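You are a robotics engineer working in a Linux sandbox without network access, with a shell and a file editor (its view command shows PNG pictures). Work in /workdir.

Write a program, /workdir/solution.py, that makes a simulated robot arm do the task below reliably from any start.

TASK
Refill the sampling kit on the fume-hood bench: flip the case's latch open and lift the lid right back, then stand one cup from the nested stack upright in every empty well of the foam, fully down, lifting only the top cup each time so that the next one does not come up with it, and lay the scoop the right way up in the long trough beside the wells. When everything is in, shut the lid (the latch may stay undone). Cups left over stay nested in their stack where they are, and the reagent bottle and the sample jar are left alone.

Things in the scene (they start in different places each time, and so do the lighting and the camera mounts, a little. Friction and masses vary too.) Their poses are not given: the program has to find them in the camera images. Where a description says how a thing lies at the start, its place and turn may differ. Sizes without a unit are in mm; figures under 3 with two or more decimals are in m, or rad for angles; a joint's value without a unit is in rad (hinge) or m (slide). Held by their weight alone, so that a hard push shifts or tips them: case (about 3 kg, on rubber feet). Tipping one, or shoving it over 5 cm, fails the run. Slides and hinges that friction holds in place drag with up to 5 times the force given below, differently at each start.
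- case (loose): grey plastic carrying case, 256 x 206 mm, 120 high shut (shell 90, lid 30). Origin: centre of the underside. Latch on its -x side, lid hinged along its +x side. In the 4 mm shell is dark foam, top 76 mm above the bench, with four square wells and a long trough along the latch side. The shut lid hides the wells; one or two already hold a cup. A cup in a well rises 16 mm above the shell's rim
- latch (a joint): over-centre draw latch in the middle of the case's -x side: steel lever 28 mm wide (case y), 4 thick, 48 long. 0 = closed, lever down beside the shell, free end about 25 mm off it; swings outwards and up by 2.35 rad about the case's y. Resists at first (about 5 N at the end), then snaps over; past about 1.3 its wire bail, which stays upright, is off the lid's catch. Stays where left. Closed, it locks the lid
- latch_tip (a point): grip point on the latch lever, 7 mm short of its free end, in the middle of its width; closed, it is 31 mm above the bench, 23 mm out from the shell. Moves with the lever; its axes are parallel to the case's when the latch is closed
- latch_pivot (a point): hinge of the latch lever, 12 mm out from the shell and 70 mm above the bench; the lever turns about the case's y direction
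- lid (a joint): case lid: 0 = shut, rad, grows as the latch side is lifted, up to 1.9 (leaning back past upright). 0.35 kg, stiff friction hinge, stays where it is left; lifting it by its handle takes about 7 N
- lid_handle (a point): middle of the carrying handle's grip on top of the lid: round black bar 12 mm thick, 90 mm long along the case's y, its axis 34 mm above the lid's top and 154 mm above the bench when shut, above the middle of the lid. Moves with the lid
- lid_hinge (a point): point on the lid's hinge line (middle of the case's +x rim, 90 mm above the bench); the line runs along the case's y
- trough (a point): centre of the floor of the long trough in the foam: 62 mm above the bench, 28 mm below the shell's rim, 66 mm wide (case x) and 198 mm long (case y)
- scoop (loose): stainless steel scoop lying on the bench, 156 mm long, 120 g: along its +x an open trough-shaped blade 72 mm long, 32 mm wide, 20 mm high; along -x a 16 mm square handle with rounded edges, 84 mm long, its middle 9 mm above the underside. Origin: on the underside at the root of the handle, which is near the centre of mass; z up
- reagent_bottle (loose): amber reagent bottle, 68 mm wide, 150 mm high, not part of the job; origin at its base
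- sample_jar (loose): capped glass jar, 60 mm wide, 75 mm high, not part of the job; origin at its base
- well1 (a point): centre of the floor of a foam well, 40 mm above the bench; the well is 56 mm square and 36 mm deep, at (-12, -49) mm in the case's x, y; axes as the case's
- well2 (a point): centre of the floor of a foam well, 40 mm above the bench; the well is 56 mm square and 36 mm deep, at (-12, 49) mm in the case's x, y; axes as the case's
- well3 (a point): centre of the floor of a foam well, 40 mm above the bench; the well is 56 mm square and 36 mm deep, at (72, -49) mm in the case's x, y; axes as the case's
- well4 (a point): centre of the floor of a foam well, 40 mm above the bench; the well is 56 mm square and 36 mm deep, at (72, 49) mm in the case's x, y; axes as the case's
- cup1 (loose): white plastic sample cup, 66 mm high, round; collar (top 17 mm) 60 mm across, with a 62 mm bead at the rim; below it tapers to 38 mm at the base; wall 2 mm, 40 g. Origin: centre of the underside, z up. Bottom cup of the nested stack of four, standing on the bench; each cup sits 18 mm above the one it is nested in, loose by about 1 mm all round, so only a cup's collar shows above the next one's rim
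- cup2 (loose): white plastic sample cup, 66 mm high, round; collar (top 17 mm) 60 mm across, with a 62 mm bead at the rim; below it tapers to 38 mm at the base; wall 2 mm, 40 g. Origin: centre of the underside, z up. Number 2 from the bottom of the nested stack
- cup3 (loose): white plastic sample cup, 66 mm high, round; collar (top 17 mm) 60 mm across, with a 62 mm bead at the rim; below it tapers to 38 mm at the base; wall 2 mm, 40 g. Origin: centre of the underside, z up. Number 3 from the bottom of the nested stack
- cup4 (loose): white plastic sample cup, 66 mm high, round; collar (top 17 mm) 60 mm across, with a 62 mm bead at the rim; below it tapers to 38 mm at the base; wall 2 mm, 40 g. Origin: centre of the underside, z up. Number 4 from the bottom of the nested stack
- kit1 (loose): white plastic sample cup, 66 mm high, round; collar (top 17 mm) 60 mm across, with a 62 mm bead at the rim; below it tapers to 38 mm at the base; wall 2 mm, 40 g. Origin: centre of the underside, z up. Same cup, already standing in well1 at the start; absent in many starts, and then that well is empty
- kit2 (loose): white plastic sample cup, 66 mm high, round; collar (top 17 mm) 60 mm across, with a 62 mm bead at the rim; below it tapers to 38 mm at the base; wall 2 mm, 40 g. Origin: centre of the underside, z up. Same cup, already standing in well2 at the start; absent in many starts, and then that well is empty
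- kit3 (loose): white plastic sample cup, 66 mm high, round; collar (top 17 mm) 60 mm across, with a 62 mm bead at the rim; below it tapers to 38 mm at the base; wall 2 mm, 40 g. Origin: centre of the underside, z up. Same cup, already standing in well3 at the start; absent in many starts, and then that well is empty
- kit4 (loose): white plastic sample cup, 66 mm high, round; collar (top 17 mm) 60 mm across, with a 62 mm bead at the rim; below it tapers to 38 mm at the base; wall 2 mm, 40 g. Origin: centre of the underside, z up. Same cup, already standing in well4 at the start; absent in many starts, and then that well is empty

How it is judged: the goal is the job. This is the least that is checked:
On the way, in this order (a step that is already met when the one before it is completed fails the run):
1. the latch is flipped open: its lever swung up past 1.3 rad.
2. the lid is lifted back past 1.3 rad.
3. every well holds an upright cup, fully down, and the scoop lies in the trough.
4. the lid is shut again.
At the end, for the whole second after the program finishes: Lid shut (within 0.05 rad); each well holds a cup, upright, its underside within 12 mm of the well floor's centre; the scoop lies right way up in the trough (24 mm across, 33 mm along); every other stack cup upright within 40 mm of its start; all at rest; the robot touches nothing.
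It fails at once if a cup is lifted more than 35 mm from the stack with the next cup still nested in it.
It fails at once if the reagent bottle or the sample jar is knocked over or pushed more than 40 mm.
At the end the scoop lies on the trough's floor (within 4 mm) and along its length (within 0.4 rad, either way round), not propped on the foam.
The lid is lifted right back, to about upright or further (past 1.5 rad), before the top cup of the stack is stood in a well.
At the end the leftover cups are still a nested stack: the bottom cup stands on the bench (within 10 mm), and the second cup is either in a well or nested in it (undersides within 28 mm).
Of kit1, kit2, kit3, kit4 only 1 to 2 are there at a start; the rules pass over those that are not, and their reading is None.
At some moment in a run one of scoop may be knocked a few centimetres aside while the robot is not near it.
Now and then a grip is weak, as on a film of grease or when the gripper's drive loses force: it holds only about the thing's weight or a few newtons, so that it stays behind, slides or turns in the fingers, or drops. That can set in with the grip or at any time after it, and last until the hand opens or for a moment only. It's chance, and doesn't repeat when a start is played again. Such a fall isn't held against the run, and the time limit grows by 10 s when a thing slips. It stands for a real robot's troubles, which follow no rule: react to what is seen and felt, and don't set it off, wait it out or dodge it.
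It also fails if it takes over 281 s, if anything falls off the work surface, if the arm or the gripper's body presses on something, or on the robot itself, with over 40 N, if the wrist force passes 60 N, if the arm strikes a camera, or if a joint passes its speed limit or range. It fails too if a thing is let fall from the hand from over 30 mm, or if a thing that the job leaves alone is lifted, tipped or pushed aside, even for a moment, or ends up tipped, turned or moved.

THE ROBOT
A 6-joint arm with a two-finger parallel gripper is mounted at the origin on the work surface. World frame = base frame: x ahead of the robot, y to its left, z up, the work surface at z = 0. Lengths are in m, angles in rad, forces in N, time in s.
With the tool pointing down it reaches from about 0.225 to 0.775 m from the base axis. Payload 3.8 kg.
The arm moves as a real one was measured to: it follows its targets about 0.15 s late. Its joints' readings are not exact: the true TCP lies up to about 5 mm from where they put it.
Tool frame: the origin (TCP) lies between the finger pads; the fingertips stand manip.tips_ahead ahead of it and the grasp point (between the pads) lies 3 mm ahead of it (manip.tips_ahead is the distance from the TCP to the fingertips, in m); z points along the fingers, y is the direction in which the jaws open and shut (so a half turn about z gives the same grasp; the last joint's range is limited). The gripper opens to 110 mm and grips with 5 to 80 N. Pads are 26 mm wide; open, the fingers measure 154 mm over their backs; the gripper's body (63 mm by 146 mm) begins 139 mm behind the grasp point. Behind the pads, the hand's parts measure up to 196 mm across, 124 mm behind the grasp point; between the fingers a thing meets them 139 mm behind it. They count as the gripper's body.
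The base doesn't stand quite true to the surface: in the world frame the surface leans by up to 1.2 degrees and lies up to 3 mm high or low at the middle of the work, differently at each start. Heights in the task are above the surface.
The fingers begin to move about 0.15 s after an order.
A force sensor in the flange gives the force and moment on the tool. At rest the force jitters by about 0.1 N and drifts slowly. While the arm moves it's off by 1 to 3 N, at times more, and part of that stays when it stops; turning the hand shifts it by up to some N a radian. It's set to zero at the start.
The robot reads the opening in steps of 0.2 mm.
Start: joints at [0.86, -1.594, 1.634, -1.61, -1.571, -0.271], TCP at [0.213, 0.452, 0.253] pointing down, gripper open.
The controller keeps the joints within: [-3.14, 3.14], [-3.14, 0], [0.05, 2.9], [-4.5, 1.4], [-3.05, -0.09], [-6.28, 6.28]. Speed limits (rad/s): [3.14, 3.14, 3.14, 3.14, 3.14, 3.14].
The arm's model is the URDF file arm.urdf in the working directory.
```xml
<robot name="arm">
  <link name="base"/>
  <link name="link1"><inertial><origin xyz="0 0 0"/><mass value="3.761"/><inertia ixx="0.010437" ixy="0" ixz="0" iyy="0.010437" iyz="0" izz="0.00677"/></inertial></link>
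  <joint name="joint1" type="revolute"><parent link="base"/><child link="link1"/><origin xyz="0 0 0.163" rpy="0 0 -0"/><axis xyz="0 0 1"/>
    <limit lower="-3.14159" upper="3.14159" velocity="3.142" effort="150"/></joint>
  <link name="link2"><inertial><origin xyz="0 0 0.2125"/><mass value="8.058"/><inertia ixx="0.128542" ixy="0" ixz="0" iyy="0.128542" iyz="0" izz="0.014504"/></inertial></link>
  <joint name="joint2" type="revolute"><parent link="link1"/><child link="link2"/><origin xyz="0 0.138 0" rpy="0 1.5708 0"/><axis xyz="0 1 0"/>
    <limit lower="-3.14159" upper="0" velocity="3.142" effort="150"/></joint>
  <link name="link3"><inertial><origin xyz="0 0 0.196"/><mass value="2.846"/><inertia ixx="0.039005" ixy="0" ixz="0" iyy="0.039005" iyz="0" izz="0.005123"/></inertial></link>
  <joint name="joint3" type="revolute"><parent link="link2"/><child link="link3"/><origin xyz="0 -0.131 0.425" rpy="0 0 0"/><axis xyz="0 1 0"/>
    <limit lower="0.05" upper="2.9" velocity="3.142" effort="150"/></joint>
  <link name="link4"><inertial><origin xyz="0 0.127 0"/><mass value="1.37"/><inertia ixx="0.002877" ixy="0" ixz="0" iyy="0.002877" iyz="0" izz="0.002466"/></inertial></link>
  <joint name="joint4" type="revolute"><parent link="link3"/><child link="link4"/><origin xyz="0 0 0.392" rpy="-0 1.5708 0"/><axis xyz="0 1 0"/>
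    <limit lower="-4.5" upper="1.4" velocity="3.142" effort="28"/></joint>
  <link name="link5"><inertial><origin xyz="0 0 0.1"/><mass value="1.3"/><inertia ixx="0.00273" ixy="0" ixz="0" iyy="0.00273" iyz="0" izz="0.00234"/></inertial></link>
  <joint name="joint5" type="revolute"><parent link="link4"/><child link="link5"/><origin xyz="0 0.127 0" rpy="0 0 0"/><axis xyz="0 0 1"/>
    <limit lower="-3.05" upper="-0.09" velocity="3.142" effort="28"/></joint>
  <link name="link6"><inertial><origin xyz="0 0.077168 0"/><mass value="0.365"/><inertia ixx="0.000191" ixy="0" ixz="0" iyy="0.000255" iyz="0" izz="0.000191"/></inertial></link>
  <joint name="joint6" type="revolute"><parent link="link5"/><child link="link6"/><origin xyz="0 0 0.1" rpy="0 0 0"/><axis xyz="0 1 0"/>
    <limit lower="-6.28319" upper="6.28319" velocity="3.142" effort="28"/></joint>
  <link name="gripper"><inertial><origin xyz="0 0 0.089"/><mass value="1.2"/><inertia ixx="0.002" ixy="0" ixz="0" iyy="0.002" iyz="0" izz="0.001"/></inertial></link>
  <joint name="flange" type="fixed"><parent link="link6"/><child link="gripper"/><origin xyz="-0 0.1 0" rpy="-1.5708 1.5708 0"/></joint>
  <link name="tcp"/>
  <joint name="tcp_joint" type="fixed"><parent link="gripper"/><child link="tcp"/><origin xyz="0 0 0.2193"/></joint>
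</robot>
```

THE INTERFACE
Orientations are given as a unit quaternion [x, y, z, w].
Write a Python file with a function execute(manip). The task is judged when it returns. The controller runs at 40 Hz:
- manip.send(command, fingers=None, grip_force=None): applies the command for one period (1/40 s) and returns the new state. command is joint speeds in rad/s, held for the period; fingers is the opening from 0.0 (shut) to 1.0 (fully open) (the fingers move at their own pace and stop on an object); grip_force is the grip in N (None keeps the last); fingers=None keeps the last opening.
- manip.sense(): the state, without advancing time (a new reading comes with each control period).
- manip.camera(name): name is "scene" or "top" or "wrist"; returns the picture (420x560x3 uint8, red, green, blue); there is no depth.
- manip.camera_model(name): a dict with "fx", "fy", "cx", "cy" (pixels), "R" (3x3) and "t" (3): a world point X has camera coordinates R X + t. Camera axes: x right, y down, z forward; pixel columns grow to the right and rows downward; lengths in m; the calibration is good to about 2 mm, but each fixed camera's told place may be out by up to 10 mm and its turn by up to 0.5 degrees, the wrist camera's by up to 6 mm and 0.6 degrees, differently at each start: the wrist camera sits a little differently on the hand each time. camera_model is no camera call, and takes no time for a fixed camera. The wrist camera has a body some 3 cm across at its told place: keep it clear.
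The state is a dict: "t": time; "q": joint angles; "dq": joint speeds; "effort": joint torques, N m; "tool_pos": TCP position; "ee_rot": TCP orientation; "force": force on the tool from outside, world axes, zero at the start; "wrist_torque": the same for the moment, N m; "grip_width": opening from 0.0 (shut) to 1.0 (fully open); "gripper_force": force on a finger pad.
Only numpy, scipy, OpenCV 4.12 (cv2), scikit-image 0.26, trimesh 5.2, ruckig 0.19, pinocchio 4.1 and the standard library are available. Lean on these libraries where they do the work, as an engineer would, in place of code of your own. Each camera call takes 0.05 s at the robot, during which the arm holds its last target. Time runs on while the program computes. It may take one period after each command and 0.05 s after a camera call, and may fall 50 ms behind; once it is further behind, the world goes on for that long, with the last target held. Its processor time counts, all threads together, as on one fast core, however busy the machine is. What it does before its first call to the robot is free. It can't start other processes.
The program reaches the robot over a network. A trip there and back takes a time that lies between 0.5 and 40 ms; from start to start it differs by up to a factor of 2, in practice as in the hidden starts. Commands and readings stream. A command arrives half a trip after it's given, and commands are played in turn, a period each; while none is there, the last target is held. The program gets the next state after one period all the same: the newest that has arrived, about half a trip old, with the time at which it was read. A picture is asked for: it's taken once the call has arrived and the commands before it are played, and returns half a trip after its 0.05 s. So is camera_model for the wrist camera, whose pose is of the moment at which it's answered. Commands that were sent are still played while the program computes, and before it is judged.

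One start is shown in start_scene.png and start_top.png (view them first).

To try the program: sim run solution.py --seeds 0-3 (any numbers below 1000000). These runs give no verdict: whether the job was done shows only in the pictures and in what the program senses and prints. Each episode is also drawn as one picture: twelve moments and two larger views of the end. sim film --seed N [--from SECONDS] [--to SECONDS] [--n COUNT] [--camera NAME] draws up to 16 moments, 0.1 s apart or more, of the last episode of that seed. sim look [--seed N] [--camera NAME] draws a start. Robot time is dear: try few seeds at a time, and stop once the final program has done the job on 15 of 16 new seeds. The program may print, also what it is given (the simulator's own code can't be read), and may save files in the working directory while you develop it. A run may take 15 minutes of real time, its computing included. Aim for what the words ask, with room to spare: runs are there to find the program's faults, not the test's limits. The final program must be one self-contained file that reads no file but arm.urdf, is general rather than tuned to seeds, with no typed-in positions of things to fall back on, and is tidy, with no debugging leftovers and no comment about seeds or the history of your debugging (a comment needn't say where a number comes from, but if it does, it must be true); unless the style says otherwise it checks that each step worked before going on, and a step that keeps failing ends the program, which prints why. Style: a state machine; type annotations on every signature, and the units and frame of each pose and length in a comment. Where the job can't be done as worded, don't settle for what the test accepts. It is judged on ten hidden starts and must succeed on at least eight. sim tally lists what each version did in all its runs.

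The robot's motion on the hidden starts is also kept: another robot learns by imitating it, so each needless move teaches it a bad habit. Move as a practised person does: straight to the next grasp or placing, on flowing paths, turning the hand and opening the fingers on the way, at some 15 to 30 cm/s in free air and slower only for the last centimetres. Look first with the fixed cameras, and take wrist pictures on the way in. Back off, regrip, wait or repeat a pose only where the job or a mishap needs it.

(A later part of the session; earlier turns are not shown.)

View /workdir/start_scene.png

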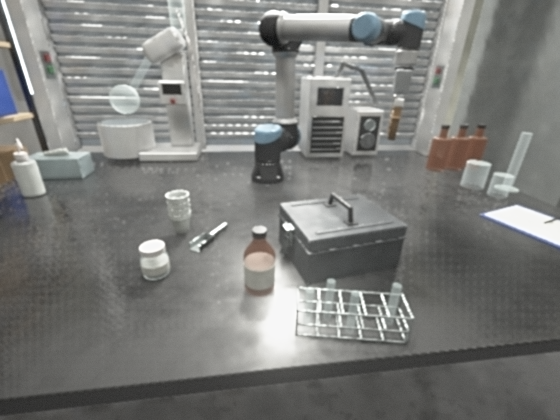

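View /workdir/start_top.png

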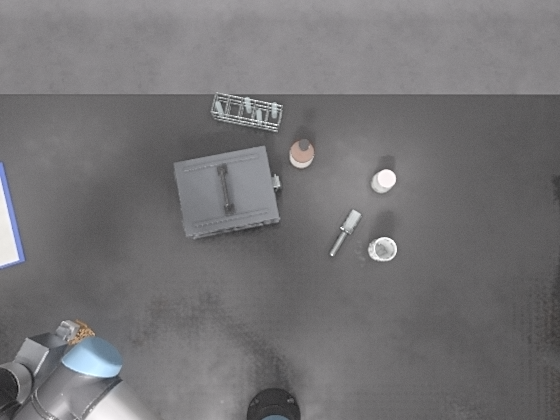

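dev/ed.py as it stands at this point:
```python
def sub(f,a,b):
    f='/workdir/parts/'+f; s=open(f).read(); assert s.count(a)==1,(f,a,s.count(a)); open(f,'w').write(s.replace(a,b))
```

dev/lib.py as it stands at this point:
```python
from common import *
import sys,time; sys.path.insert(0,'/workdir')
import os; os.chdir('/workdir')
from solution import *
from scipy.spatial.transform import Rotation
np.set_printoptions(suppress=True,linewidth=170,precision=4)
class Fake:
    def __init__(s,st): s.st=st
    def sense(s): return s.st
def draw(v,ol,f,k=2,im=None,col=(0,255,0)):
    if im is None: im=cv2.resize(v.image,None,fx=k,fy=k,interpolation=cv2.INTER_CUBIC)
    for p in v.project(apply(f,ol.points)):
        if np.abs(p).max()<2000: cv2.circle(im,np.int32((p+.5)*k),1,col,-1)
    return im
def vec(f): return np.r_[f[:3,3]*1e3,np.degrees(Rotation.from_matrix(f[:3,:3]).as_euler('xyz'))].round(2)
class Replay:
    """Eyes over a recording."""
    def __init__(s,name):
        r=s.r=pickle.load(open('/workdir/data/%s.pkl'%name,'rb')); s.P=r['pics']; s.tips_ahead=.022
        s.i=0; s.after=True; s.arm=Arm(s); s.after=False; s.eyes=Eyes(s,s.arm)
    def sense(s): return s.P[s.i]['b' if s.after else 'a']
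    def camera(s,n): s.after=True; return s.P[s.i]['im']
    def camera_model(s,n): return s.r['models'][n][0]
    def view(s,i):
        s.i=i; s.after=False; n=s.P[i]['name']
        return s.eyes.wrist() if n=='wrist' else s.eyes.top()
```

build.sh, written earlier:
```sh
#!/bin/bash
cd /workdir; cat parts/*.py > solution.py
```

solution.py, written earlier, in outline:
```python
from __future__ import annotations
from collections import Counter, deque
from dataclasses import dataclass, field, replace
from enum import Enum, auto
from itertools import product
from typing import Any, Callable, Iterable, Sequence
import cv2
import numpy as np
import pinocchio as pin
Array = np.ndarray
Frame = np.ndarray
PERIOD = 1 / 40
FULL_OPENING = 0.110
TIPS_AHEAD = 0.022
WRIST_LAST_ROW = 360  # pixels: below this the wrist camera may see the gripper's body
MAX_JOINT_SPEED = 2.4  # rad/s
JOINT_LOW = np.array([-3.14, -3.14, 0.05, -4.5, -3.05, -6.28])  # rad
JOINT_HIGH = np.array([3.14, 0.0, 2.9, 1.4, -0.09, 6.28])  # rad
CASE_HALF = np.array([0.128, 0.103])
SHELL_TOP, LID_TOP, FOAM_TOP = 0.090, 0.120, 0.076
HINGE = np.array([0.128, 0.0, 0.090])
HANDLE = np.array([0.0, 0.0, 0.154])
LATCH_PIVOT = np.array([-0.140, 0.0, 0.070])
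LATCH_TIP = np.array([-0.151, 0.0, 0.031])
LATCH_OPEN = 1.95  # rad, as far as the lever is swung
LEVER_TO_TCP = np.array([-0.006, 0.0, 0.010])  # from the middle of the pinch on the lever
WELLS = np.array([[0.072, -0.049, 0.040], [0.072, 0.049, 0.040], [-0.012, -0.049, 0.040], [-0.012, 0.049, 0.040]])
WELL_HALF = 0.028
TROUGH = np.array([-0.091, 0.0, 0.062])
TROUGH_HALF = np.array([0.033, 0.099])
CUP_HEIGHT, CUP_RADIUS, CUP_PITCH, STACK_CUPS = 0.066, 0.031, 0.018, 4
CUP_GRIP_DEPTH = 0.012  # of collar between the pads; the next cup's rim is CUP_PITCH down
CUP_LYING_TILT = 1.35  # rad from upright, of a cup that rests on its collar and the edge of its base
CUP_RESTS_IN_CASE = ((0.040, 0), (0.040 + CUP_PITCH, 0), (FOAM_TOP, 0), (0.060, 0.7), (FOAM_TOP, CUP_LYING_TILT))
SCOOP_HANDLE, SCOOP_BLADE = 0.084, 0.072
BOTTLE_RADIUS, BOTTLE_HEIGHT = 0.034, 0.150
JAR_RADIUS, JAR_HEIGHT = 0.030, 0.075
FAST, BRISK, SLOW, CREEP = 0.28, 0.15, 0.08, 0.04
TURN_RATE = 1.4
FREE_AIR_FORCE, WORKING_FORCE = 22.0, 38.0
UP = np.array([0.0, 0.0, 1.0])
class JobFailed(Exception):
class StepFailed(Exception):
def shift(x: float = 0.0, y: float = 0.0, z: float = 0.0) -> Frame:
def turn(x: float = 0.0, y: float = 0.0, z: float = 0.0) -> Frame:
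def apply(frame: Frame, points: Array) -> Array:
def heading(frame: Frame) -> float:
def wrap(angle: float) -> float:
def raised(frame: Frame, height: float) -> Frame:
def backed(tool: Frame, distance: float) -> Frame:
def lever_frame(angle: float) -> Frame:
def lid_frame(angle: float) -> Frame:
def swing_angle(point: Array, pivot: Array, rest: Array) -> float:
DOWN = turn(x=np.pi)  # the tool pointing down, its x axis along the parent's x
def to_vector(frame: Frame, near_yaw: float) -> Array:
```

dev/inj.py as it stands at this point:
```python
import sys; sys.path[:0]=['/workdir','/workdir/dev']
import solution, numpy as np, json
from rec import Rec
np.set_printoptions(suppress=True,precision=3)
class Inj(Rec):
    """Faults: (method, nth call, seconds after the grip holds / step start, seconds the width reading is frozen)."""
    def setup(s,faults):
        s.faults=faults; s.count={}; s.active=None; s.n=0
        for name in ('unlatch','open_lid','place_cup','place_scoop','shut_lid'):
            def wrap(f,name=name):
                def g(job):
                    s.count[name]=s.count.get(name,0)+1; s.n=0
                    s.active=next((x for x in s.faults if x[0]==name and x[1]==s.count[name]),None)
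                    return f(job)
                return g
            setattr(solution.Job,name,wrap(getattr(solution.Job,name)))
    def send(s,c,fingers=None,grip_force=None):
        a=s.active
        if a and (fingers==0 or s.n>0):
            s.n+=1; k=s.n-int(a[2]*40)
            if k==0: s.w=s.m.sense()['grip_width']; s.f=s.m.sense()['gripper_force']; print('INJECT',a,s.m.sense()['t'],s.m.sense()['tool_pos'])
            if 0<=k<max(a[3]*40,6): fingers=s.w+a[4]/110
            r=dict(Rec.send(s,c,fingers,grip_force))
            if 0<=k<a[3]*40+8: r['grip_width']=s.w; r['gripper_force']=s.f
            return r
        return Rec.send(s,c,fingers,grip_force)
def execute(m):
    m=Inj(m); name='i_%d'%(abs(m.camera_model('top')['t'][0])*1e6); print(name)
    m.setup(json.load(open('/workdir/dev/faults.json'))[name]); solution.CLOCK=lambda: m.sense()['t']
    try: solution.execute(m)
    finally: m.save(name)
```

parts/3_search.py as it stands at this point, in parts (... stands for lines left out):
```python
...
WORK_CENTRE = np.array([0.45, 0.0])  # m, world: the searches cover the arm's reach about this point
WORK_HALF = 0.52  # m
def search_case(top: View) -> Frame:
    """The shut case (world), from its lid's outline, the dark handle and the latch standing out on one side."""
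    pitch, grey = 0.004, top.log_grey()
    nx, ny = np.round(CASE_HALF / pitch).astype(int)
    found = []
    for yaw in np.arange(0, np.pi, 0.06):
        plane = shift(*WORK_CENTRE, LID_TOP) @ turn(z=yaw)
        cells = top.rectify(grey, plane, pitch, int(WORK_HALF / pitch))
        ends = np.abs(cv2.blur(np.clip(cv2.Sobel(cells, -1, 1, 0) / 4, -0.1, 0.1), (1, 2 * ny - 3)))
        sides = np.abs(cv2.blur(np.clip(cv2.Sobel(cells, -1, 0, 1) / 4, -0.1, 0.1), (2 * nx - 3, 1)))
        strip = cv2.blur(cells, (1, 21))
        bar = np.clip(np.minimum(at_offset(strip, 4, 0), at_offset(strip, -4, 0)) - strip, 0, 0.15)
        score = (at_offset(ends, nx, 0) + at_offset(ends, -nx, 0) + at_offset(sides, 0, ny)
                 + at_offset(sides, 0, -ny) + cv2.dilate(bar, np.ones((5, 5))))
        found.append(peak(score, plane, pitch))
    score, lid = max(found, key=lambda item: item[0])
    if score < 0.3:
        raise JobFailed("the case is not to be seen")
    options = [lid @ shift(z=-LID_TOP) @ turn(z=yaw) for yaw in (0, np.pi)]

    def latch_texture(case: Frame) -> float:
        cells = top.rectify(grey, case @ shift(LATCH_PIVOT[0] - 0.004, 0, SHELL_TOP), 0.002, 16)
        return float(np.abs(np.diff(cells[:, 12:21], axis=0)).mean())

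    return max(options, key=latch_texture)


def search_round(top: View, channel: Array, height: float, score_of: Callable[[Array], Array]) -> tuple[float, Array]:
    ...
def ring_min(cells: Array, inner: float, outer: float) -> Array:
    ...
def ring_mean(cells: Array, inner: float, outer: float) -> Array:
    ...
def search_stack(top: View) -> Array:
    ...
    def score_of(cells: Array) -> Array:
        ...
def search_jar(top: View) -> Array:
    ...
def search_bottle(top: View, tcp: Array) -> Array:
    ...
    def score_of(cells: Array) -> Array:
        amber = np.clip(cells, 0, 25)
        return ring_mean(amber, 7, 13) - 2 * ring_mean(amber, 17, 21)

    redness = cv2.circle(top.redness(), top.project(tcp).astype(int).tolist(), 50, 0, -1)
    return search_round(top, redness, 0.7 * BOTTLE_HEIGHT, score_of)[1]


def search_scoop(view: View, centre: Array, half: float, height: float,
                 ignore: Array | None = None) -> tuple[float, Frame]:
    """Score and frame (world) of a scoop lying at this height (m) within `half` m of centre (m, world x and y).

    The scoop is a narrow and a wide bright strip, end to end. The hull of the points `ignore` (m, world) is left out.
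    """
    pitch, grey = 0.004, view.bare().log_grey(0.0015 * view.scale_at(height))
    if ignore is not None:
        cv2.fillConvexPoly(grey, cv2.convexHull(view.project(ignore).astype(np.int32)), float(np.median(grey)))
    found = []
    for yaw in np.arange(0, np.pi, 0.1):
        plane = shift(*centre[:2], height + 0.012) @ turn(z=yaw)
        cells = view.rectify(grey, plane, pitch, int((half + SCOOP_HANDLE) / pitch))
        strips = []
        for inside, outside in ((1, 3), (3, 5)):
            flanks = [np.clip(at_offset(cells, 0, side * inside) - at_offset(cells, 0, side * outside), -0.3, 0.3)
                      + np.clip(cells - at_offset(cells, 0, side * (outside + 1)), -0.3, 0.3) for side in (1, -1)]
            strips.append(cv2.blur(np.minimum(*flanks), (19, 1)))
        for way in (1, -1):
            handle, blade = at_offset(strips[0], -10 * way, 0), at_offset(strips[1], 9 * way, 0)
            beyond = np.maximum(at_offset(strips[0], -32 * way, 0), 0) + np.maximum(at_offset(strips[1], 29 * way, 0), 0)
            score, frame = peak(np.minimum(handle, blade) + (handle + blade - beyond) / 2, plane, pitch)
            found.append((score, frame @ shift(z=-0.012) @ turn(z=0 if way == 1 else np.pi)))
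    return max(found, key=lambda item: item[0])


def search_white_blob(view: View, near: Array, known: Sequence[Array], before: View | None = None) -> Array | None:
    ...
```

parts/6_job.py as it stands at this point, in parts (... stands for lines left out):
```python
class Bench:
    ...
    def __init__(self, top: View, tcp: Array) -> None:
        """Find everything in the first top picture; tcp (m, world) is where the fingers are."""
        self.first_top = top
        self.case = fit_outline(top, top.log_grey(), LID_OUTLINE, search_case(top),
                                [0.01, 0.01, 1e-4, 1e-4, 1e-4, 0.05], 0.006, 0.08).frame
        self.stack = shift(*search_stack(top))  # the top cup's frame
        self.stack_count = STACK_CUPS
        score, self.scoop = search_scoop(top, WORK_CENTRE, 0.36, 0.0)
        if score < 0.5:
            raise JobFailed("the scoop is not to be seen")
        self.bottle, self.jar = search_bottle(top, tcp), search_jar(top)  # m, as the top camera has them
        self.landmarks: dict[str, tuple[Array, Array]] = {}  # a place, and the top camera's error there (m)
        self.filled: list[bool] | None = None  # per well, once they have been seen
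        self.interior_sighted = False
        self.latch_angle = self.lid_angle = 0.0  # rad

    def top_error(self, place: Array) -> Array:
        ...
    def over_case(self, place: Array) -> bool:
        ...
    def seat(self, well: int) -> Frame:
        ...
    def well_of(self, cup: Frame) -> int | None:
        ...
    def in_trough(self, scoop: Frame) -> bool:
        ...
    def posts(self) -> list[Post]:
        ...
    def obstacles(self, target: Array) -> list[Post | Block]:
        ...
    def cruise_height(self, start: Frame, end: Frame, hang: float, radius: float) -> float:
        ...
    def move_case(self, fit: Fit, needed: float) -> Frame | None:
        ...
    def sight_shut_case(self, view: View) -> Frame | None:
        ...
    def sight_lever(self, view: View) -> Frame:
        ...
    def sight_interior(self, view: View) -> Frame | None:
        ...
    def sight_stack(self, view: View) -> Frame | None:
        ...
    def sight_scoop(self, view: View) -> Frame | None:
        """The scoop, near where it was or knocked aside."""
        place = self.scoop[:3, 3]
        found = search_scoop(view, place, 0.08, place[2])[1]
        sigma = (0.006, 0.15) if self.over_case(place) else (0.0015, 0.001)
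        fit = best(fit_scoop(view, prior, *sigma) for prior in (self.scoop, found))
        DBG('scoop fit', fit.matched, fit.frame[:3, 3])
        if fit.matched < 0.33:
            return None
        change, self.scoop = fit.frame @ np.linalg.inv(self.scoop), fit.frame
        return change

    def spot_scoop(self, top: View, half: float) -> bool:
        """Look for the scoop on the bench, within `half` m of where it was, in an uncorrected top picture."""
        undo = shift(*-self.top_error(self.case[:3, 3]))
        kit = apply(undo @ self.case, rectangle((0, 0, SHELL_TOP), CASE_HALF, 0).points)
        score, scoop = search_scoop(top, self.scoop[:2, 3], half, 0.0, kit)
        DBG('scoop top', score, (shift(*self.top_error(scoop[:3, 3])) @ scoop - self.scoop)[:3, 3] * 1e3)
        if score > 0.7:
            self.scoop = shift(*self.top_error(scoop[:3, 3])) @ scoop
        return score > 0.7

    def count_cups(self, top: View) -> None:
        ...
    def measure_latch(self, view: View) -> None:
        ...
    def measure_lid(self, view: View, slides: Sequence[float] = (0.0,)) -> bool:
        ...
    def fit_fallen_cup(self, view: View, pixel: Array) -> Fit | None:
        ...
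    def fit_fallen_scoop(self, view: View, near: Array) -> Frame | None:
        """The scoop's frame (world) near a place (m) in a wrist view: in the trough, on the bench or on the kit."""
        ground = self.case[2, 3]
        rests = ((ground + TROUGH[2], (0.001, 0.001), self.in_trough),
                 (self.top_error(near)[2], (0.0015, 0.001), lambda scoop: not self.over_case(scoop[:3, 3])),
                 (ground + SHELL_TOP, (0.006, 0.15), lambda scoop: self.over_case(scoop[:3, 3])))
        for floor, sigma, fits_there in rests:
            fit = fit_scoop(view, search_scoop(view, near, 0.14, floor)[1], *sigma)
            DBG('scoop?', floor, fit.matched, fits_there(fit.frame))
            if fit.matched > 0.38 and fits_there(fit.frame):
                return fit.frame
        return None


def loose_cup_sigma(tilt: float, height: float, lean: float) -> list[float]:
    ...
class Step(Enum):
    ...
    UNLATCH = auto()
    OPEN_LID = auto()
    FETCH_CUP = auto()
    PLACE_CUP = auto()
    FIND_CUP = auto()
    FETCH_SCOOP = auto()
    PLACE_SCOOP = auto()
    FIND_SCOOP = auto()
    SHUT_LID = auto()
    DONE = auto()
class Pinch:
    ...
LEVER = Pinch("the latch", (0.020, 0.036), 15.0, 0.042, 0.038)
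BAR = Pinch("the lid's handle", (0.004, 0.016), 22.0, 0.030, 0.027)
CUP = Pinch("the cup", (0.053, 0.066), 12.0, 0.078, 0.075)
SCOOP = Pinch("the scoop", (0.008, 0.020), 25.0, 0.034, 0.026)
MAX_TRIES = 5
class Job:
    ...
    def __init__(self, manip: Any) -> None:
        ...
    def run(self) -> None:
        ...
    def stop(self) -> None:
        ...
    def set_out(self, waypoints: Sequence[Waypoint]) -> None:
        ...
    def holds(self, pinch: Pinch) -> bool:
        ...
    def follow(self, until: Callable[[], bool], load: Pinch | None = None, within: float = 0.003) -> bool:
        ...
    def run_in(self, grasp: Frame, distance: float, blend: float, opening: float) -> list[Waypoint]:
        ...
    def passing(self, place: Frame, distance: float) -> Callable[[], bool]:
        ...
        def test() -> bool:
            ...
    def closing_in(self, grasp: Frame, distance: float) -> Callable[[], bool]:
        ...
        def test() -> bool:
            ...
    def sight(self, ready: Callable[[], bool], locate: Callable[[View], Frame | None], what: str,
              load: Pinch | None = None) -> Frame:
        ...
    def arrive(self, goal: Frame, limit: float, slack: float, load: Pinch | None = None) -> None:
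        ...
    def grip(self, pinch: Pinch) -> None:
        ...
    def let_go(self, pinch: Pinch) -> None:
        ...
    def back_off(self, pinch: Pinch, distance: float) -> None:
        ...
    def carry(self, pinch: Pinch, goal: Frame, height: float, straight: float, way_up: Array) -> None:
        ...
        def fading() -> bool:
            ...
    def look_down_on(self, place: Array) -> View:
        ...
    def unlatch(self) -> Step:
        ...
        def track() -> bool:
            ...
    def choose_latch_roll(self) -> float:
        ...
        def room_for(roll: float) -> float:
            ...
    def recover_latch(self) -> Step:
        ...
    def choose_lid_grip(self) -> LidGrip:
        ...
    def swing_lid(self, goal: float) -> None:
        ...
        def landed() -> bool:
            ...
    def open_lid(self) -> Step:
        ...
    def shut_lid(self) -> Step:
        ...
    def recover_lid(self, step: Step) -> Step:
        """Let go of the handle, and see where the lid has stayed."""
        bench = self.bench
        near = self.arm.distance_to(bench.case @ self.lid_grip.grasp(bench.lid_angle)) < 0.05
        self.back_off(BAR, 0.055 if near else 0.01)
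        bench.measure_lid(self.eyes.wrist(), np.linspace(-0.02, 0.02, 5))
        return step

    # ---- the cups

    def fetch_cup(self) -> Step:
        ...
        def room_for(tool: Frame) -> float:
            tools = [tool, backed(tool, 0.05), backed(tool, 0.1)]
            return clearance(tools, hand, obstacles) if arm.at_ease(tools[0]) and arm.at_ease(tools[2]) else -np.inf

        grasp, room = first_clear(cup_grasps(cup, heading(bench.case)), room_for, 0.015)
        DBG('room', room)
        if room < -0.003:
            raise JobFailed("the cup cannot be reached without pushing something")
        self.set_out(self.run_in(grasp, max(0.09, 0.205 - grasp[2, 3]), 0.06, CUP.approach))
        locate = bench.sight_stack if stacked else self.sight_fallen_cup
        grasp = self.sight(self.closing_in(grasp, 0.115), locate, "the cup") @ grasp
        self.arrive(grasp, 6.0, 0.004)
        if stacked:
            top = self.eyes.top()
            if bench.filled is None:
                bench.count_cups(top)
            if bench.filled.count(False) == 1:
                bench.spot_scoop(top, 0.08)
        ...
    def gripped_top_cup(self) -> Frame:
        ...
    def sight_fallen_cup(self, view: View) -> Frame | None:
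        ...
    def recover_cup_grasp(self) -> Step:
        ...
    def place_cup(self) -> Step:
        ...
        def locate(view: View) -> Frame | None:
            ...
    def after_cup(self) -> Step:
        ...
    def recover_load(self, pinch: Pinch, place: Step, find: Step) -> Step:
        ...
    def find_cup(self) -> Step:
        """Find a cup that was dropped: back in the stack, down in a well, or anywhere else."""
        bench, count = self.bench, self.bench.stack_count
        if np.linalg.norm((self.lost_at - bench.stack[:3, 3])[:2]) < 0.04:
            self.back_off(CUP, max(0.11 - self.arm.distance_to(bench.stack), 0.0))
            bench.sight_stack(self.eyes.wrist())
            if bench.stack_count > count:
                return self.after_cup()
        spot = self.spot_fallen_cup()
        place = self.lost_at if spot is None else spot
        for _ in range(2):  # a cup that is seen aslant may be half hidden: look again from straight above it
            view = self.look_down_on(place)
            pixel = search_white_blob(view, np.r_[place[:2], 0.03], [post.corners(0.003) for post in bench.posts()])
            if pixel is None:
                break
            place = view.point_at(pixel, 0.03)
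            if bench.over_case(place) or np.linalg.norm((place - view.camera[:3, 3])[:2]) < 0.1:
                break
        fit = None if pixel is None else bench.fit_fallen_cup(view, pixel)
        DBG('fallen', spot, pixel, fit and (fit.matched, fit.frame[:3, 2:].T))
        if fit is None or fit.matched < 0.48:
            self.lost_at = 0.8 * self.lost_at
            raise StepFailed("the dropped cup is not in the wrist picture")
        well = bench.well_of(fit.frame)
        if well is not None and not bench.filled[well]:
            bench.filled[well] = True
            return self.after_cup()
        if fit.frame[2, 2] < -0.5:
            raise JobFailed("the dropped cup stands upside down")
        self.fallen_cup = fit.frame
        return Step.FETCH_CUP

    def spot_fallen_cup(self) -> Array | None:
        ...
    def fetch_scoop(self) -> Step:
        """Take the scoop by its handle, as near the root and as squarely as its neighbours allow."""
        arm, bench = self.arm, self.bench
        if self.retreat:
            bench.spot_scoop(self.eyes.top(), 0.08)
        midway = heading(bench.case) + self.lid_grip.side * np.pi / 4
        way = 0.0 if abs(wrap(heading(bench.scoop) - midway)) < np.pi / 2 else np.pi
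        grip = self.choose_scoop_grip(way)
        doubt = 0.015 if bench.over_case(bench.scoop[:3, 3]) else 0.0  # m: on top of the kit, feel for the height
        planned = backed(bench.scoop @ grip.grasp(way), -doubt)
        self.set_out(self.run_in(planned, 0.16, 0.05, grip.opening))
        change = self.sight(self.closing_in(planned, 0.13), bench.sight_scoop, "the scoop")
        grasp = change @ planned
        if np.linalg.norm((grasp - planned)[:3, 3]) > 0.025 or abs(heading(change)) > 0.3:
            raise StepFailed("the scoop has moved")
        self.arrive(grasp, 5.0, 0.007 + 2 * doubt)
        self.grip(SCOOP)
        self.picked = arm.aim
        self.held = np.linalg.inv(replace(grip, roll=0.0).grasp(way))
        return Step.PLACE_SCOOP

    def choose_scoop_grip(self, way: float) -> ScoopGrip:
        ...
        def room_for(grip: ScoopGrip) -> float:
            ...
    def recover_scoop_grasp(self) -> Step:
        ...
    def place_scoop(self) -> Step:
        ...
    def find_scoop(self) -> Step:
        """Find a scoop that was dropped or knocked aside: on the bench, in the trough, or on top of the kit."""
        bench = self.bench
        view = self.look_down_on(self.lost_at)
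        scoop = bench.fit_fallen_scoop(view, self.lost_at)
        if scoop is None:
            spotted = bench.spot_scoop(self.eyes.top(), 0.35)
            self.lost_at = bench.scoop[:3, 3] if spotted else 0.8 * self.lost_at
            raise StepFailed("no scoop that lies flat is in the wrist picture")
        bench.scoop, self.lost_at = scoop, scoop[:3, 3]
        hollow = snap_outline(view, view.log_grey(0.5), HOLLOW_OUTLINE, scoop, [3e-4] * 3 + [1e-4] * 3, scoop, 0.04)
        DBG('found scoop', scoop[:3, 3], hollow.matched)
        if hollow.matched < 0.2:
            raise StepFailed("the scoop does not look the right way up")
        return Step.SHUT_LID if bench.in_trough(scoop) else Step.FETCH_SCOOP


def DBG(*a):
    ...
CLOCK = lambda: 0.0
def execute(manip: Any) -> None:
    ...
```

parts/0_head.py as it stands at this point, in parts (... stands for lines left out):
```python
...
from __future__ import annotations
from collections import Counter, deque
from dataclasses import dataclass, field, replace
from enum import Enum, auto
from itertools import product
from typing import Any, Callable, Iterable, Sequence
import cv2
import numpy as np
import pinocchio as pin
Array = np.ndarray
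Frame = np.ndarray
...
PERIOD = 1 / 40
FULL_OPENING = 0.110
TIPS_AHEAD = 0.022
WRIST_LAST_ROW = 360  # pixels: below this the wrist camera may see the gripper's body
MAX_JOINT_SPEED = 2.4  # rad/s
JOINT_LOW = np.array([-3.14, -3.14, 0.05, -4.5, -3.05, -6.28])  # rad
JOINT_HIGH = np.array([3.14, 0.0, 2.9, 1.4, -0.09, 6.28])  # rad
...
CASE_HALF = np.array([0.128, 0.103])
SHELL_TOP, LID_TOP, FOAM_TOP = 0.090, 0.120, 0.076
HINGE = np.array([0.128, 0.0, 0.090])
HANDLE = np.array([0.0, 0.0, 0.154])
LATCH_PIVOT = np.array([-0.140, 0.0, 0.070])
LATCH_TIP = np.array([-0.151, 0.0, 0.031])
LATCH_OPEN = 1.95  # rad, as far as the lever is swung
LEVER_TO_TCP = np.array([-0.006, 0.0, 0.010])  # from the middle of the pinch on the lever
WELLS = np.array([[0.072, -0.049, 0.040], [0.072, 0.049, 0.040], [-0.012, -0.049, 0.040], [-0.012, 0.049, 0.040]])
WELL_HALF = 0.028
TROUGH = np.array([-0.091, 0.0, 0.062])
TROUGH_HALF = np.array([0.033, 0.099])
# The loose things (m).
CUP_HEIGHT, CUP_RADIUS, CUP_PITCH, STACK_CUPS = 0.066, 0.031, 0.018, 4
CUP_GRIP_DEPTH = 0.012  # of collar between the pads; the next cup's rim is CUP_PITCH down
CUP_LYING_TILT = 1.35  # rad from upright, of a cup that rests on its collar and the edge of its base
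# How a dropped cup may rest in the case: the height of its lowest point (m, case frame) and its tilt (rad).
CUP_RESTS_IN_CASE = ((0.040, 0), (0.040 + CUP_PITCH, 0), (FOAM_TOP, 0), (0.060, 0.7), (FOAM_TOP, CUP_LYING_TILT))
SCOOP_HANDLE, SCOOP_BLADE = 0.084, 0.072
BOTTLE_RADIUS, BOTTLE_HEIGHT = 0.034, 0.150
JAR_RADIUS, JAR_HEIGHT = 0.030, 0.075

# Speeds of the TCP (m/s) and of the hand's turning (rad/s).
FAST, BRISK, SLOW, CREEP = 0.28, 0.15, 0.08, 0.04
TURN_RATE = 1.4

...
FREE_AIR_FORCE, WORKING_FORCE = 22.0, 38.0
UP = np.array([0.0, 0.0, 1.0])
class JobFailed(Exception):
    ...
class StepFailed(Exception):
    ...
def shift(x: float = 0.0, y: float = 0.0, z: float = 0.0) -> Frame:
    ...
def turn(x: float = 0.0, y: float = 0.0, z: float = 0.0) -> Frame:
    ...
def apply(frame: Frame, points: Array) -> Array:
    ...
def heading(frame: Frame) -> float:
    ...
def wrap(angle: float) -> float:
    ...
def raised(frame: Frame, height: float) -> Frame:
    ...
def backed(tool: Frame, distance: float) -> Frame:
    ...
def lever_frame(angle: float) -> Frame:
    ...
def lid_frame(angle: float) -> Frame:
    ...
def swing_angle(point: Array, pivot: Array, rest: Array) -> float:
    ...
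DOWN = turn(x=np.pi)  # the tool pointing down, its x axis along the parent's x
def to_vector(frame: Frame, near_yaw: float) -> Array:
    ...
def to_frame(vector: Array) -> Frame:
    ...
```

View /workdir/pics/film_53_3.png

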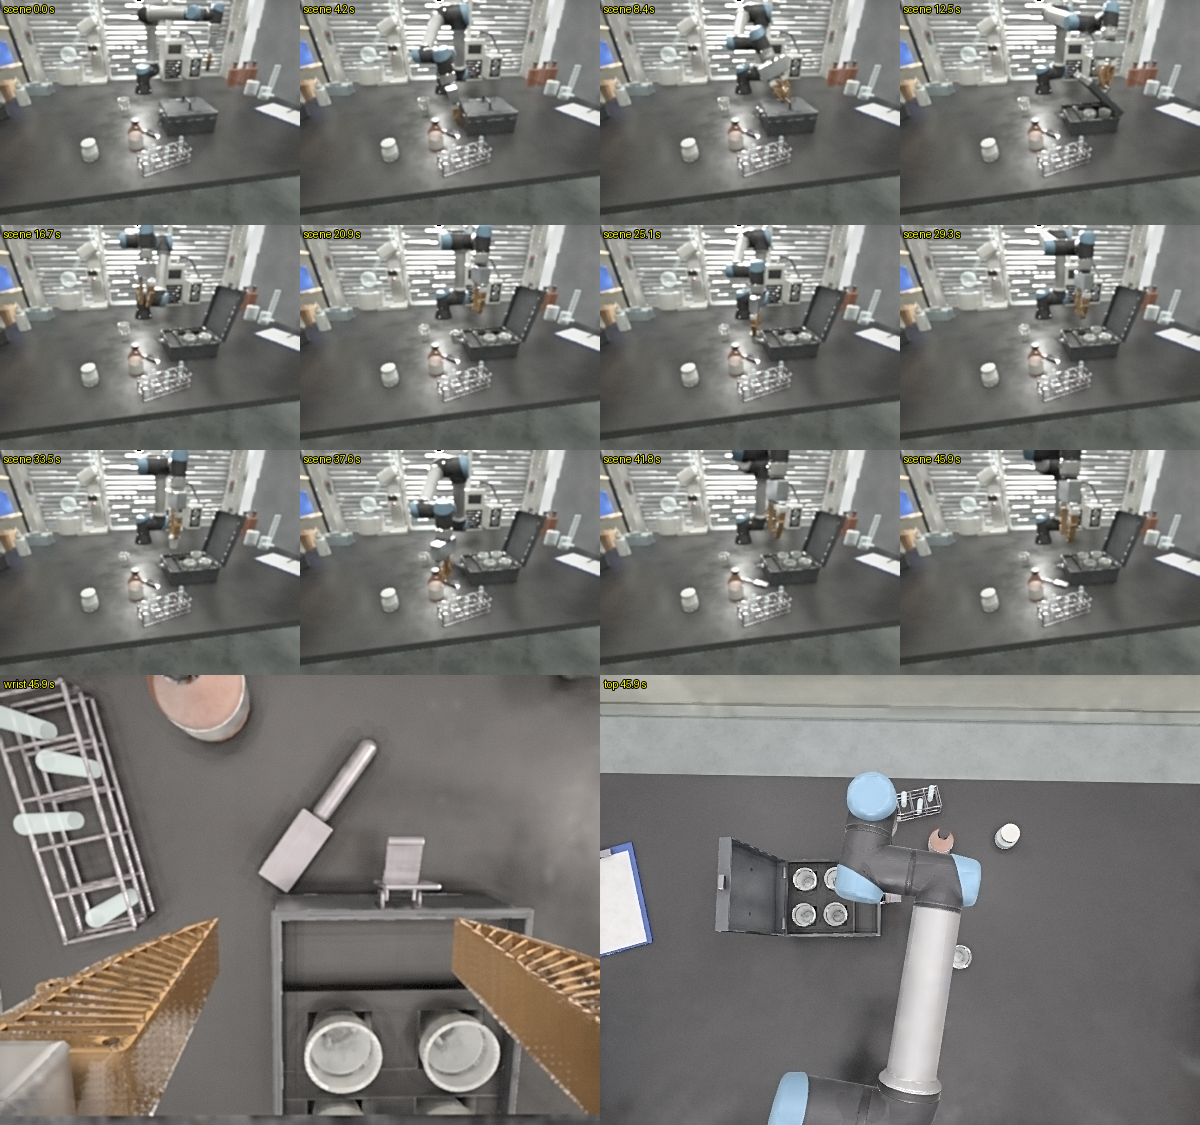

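```bash
cd /workdir; sed -i 's|fingers=s.w+a\[4\]/110|fingers=(s.w+a[4]/110 if a[4]>0 else -a[4]/110)|' dev/inj.py
cat > dev/faults.json <<'E'
{"i_16262":[["place_scoop",1,1.1,0.6,-15.7]],"i_30179":[["place_scoop",1,1.1,0.6,-15.2]]}
E
sim run dev/inj.py --seeds 0,2 | grep -A28 -E "^seed . *: ran|next FETCH_SCOOP" | grep -v -E "case fit|the case|the latch|the lid \[|rim fit"
```

```text
seed 0: ran (52.58 s, 0.51 s of it while the program computed)
  peaks (forces smoothed over 0.04 s; joint_speed as a share of its limit): {'wrist_N': 14.12, 'joint_speed': 0.47}
  printed:
    i_16262
      0.23 LidGrip(widest=1.64, lean=0.55, side=1)
      0.23 latch roll 0 0.21
      5.42 let go [-4.85  -9.408 -1.114]
      5.67 next OPEN_LID
      8.26 grip the lid's handle 9.282 [-3.724 -5.34   1.151]
     10.21 swing [ 1.  6.  8. 16. 13. 12. 11. 10. 10.  9.  7.] [ 0.683 -0.838  1.433]
     10.21 let go [ 5.327 -1.305  5.245]
     10.48 next FETCH_CUP
     10.48 room 0.193
     14.71 the cup [ 4.809 -1.744 -3.698]
     15.68 wells [ 0.798 -0.489 -0.224 -0.114]
     15.98 grip the cup 57.459 [ 0.321  0.373 -0.232]
     16.04 depth 10.253 0.881
     16.04 next PLACE_CUP
     19.14 the well [3.63  2.345 1.716]
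     20.24 let go [-0.327 -1.12  -0.108]
--
     37.49 next FETCH_SCOOP
     37.54 scoop top 1.146 [1.496 2.017 0.012]
     37.54 scoop grasp ScoopGrip(along=0.018, pitch=0, roll=0) 3.142 0.117
     39.42 scoop fit 0.694 [ 0.545 -0.076  0.009]
     39.42 the scoop [ 1.648 -0.338  0.828]
     40.70 grip the scoop 13.702 [-0.276  0.647  0.726]
     40.70 next PLACE_SCOOP
    INJECT ['place_scoop', 1, 1.1, 0.6, -15.7] 41.775 [ 0.553 -0.039  0.179]
    PLACE_SCOOP: the scoop slipped
     42.80 let go [ 7.941  5.513 -0.953]
     43.15 next FIND_SCOOP
     44.73 scoop? 0.074 0.065 False
     44.77 scoop? 0.009 0.113 True
     44.77 scoop? 0.102 0.049 False
     44.83 scoop top 0.744 [411.403 360.722  -0.055]
    FIND_SCOOP: no scoop that lies flat is in the wrist picture
     45.02 next FIND_SCOOP
     46.45 scoop? 0.074 0.392 False
     46.45 scoop? 0.009 0.653 True
     46.45 found scoop [0.86  0.076 0.009] 0.028
    FIND_SCOOP: the scoop does not look the right way up
     46.70 next FIND_SCOOP
     47.98 scoop? 0.074 0.244 False
     48.04 scoop? 0.009 0.317 True
     48.04 scoop? 0.102 0.302 False
     48.09 scoop top 0.627 [-120.66   487.093    0.115]
    FIND_SCOOP: no scoop that lies flat is in the wrist picture
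     48.29 next FIND_SCOOP
     49.32 scoop? 0.074 0.323 False
--
seed 2: ran (40.82 s, 0.28 s of it while the program computed)
  peaks (forces smoothed over 0.04 s; joint_speed as a share of its limit): {'wrist_N': 25.64, 'joint_speed': 0.52}
  printed:
    i_30179
      0.23 LidGrip(widest=1.8, lean=0.25, side=1)
      0.23 latch roll 0 0.088
      5.91 let go [ -3.891 -11.044  -1.137]
      6.16 next OPEN_LID
      8.77 grip the lid's handle 9.061 [-0.596 -5.944 -1.539]
     10.87 swing [ 3.  7. 14. 13. 13. 14. 13. 14. 13. 12. 12.] [ 4.019 -1.374  3.873]
     10.87 let go [ 5.826 -3.105  6.737]
     11.17 next FETCH_CUP
     11.17 room 0.165
     14.42 the cup [ 4.487 -7.878 -1.346]
     15.39 wells [ 0.63  -0.11  -0.19   0.624]
     15.69 grip the cup 58.343 [0.309 0.847 0.56 ]
     15.74 depth 10.269 0.729
     15.74 next PLACE_CUP
     17.85 the well [3.67  4.959 1.515]
     18.95 let go [-0.547 -0.226 -1.211]
--
     25.88 next FETCH_SCOOP
     25.93 scoop top 0.709 [5.321 4.587 0.017]
     25.93 scoop grasp ScoopGrip(along=0.018, pitch=0, roll=0) 0.0 0.031
     27.84 scoop fit 0.629 [ 0.601 -0.193  0.003]
     27.84 the scoop [-7.919  0.049 -0.014]
     29.14 grip the scoop 13.702 [-0.389 -0.191 -0.043]
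     29.14 next PLACE_SCOOP
    INJECT ['place_scoop', 1, 1.1, 0.6, -15.2] 30.2167 [ 0.617 -0.18   0.177]
     31.69 let go [ 0.198 -0.372  0.377]
     31.99 scoop in trough 0.677 [ 1.96   0.249 -0.114]
     31.99 next SHUT_LID
     35.54 grip the lid's handle 9.061 [-1.751  0.105  2.518]
     38.24 swing [12. 11.  9. 10.  7.  8.  7.  4.  6.  6.  5.] [-1.359  4.12   9.88 ]
     38.24 let go [-7.099  2.565 11.953]
     39.42 lid 0.0 0.002 [-3.031  1.753 -1.732] 0.759
     39.42 next DONE
    The kit is refilled and its lid is shut.
seed 0 drawn, picture: /workdir/pics/film_55_0.png
seed 2 drawn, picture: /workdir/pics/film_55_2.png
2 run
```

```bash
cd /workdir; sim film --seed 0 --from 41.6 --to 43.8 --n 12 --camera scene
```

View /workdir/pics/film_55_0.png

```text
picture: /workdir/pics/part_2_0.png
```

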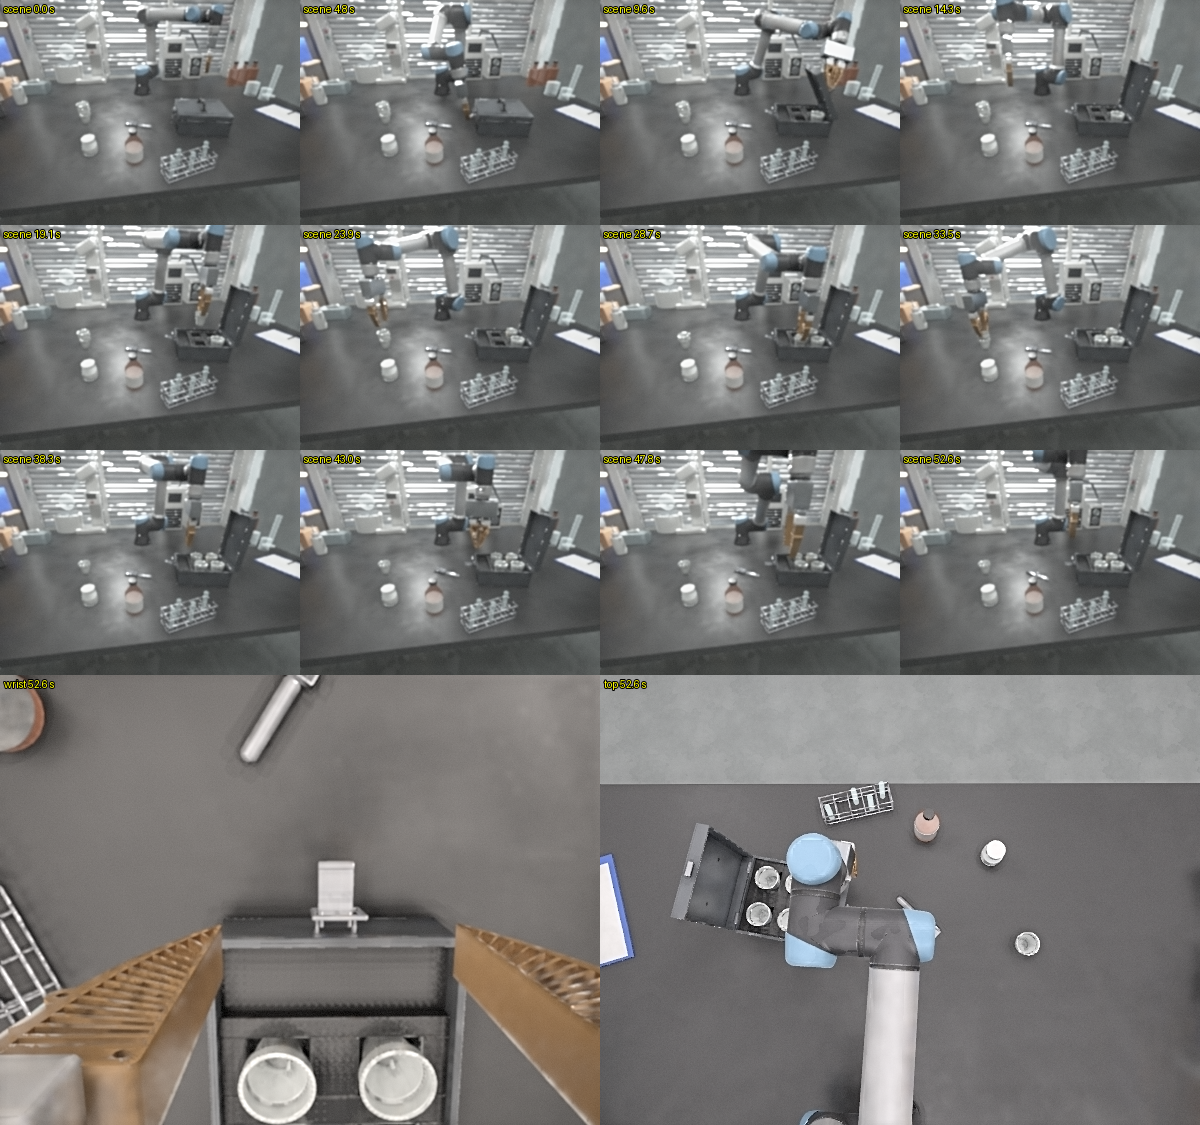

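```bash
cd /workdir/dev; python3 - <<'E'
from ed import sub
sub('3_search.py','''def search_scoop(view: View, centre: Array, half: float, height: float,''','''def search_scoop(view: View, centre: Array, radius: float, height: float,''')
sub('3_search.py','within `half` m of centre (m, world x and y)','within `radius` m of centre (m, world)')
sub('3_search.py','''    found = []
    for yaw in np.arange(0, np.pi, 0.1):''','''    half, found = int((radius + 0.13) / pitch), []
    too_far = np.hypot(*np.mgrid[-half:half + 1, -half:half + 1]) * pitch > radius
    for yaw in np.arange(0, np.pi, 0.1):''')
sub('3_search.py','''pitch, int((half + SCOOP_HANDLE) / pitch))''','''pitch, half)''')
sub('3_search.py','''            beyond = np.maximum(at_offset(strips[0], -32 * way, 0), 0) + np.maximum(at_offset(strips[1], 29 * way, 0), 0)
            score, frame = peak(np.minimum(handle, blade) + (handle + blade - beyond) / 2, plane, pitch)
''','''            beyond = at_offset(strips[0], -32 * way, 0).clip(0) + at_offset(strips[1], 29 * way, 0).clip(0)
            scores = np.minimum(handle, blade) + (handle + blade - beyond) / 2
            score, frame = peak(np.where(too_far, 0, scores), plane, pitch)
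''')
sub('6_job.py','search_scoop(view, place, 0.08, place[2])','search_scoop(view, place, KNOCK_RADIUS, place[2])')
sub('6_job.py','''    def spot_scoop(self, top: View, half: float) -> bool:
        """Look for the scoop on the bench, within `half` m of where it was, in an uncorrected top picture."""''','''    def spot_scoop(self, top: View, near: Array, radius: float = KNOCK_RADIUS) -> bool:
        """Look for the scoop on the bench, within `radius` m of a place (m, world), in an uncorrected top picture."""''')
sub('6_job.py','search_scoop(top, self.scoop[:2, 3], half, 0.0, kit)','search_scoop(top, near, radius, 0.0, kit)')
sub('6_job.py','bench.spot_scoop(top, 0.08)','bench.spot_scoop(top, bench.scoop[:3, 3])')
sub('6_job.py','bench.spot_scoop(self.eyes.top(), 0.08)','bench.spot_scoop(self.eyes.top(), bench.scoop[:3, 3])')
sub('6_job.py','search_scoop(top, WORK_CENTRE, 0.36, 0.0)','search_scoop(top, WORK_CENTRE, 0.4, 0.0)')
sub('0_head.py','BOTTLE_RADIUS, BOTTLE','KNOCK_RADIUS = 0.1  # how far the scoop may have been knocked aside\nBOTTLE_RADIUS, BOTTLE')
sub('6_job.py','''        """The scoop's frame (world) near a place (m) in a wrist view: in the trough, on the bench or on the kit."""''',
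'''        """The frame (world) of a right-way-up scoop near a place (m): in the trough, on the bench or on the kit."""''')
sub('6_job.py','''            fit = fit_scoop(view, search_scoop(view, near, 0.14, floor)[1], *sigma)
            DBG('scoop?', floor, fit.matched, fits_there(fit.frame))
            if fit.matched > 0.38 and fits_there(fit.frame):''','''            fit = fit_scoop(view, search_scoop(view, near, 0.17, floor)[1], *sigma)
            hollow = snap_outline(view, view.log_grey(0.5), HOLLOW_OUTLINE, fit.frame, [3e-4] * 3 + [1e-4] * 3,
                                  fit.frame, 0.04)
            DBG('scoop?', floor, fit.matched, hollow.matched, fits_there(fit.frame), fit.frame[:3, 3])
            if fit.matched > 0.38 and hollow.matched > 0.2 and fits_there(fit.frame):''')
s=open('/workdir/parts/6_job.py').read()
a=s.index('        bench = self.bench\n        view = self.look_down_on(self.lost_at)'); b=s.index('        return Step.SHUT_LID if bench.in_trough')
s=s[:a]+'''        bench = self.bench
        scoop = bench.fit_fallen_scoop(self.look_down_on(self.lost_at), self.lost_at)
        if scoop is None:
            midway = (bench.scoop[:3, 3] + self.lost_at) / 2
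            radius = np.linalg.norm((self.lost_at - midway)[:2]) + KNOCK_RADIUS
            self.lost_at = bench.scoop[:3, 3] if bench.spot_scoop(self.eyes.top(), midway, radius) else midway
            raise StepFailed("no scoop that lies the right way up is in the wrist picture")
        bench.scoop, self.lost_at = scoop, scoop[:3, 3]
'''+s[b:]
open('/workdir/parts/6_job.py','w').write(s)
sub('6_job.py','self.lost_at = 0.8 * self.lost_at','self.lost_at = (self.lost_at + self.picked[:3, 3]) / 2')
E
../build.sh; cat t18.py | head -30
```

```text
from lib import *
import solution; solution.DBG=lambda *a:None
from collections import Counter
O=pickle.load(open('data/looks.pkl','rb')); D=load(); a=Arm(Fake(D[0]['s'])); C=Counter(); rng=np.random.default_rng(0)
for s,c,st,f,b,j,sc,im in O:
    J=Job.__new__(Job); B=J.bench=Bench.__new__(Bench); J.arm=a
    B.case=c;B.stack=shift(st[0],st[1],.084);B.scoop=f;B.bottle=b;B.jar=j;B.landmarks={};B.filled=[True]*4;B.latch_angle=1.95;B.lid_angle=1.8
    a.target=np.array(D[0]['s']['q']); g=J.lid_grip=J.choose_lid_grip(); C[g.widest]+=1
    a.target=a.inverse(c@shift(0,0,.12)@DOWN)
    way=0.0 if abs(wrap(heading(f)-heading(c)-np.pi/4))<np.pi/2 else np.pi
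    out=[]; solution.DBG=lambda *x:out.append(x); t=time.time()
    try: G=J.choose_scoop_grip(way)
    except JobFailed as e: print(s,e)
    solution.DBG=lambda *a:None
    if G!=SCOOP_GRIPS[0]: print(s,G,round(out[0][3]*1e3),round(time.time()-t,2))
print(C)
```

```bash
cd /workdir/dev; python3 - <<'E'
from ed import sub
sub('3_search.py','int((radius + 0.13) / pitch)','int((radius + SCOOP_HANDLE) / pitch)')
E
../build.sh
cat > t33.py <<'E'
from lib import *
import solution,glob; solution.DBG=lambda *a:None
O=pickle.load(open('data/looks.pkl','rb'))
P=np.array([o[3][:2,3] for o in O]); print('scoop range',P.min(0),P.max(0),np.linalg.norm(P-WORK_CENTRE,axis=1).max())
D=load(); print(D[0].keys())
for f in sorted(glob.glob('data/r_*.pkl')):
    R=Replay(f[5:-4]); t=time.time(); b=Bench(R.view(1),R.arm.frame[:3,3]); t0=time.time()-t
    s0,_=search_scoop(R.view(1),WORK_CENTRE,.4,0.)
    out=[]
    for i,p in enumerate(R.P):
        if i>1 and p['name']=='top':
            kit=apply(b.case,rectangle((0,0,SHELL_TOP),CASE_HALF,0).points)
            v=R.view(i); t=time.time(); s,fr=search_scoop(v,b.scoop[:3,3],.1,0.,kit); out.append((round(s,2),int(np.linalg.norm((fr-b.scoop)[:3,3])*1e3),int((time.time()-t)*1e3)))
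    print(f,round(t0,2),round(s0,2),vec(b.scoop)[[0,1,5]],out)
E
python3 t33.py
```

```text
scoop range [ 0.3919 -0.2199] [0.7255 0.0396] 0.30776614498674154
dict_keys(['scene', 'scene_m', 'top', 'top_m', 'wrist', 'wrist_m', 'top2', 's'])
data/r_11411.pkl 0.5 1.15 [629.49 -50.52  51.57] [(1.15, 0, 65), (1.14, 0, 62), (1.15, 0, 62), (1.15, 0, 47), (0.53, 95, 53), (0.28, 80, 49)]
data/r_16262.pkl 0.43 1.19 [ 546.52  -71.86 -111.25] [(1.19, 0, 62), (1.18, 0, 64), (1.19, 0, 60), (1.19, 0, 61)]
data/r_19529.pkl 0.54 0.88 [ 593.71 -106.07   -2.38] [(0.73, 0, 60), (0.73, 0, 82), (0.74, 0, 85), (0.72, 0, 70)]
data/r_21696.pkl 0.55 1.16 [ 505.68 -202.04 -151.35] [(1.18, 0, 69), (1.18, 0, 69), (1.17, 0, 66)]
data/r_30179.pkl 0.5 1.18 [ 609.67 -189.   -174.27] [(1.17, 0, 59), (1.17, 0, 59), (0.76, 5, 61)]
data/r_384.pkl 0.56 1.12 [ 537.11 -137.1   -19.57] [(1.16, 46, 61), (1.15, 46, 61), (1.16, 46, 60), (1.15, 46, 61)]
data/r_43505.pkl 0.53 1.18 [ 565.61  -78.14 -151.35] [(1.11, 4, 55), (1.11, 4, 70), (1.14, 63, 67), (0.52, 92, 63)]
data/r_5394.pkl 0.5 1.17 [433.41 -63.47  22.92] [(1.16, 0, 59), (1.16, 0, 47), (1.16, 0, 50), (1.16, 0, 50), (0.22, 36, 55), (0.07, 99, 50)]
data/r_9392.pkl 0.44 1.16 [ 631.55 -128.31   63.03] [(0.94, 0, 63), (0.94, 0, 62), (1.17, 68, 65), (1.17, 68, 61)]
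data/r_9612.pkl 0.5 0.98 [ 558.34  -31.1  -168.54] [(0.98, 0, 63), (0.98, 0, 60), (0.98, 0, 60), (0.99, 0, 60)]
data/r_9970.pkl 0.51 1.16 [556.68 -21.46   5.73] [(0.77, 0, 67), (0.77, 0, 71), (0.82, 4, 67)]
```

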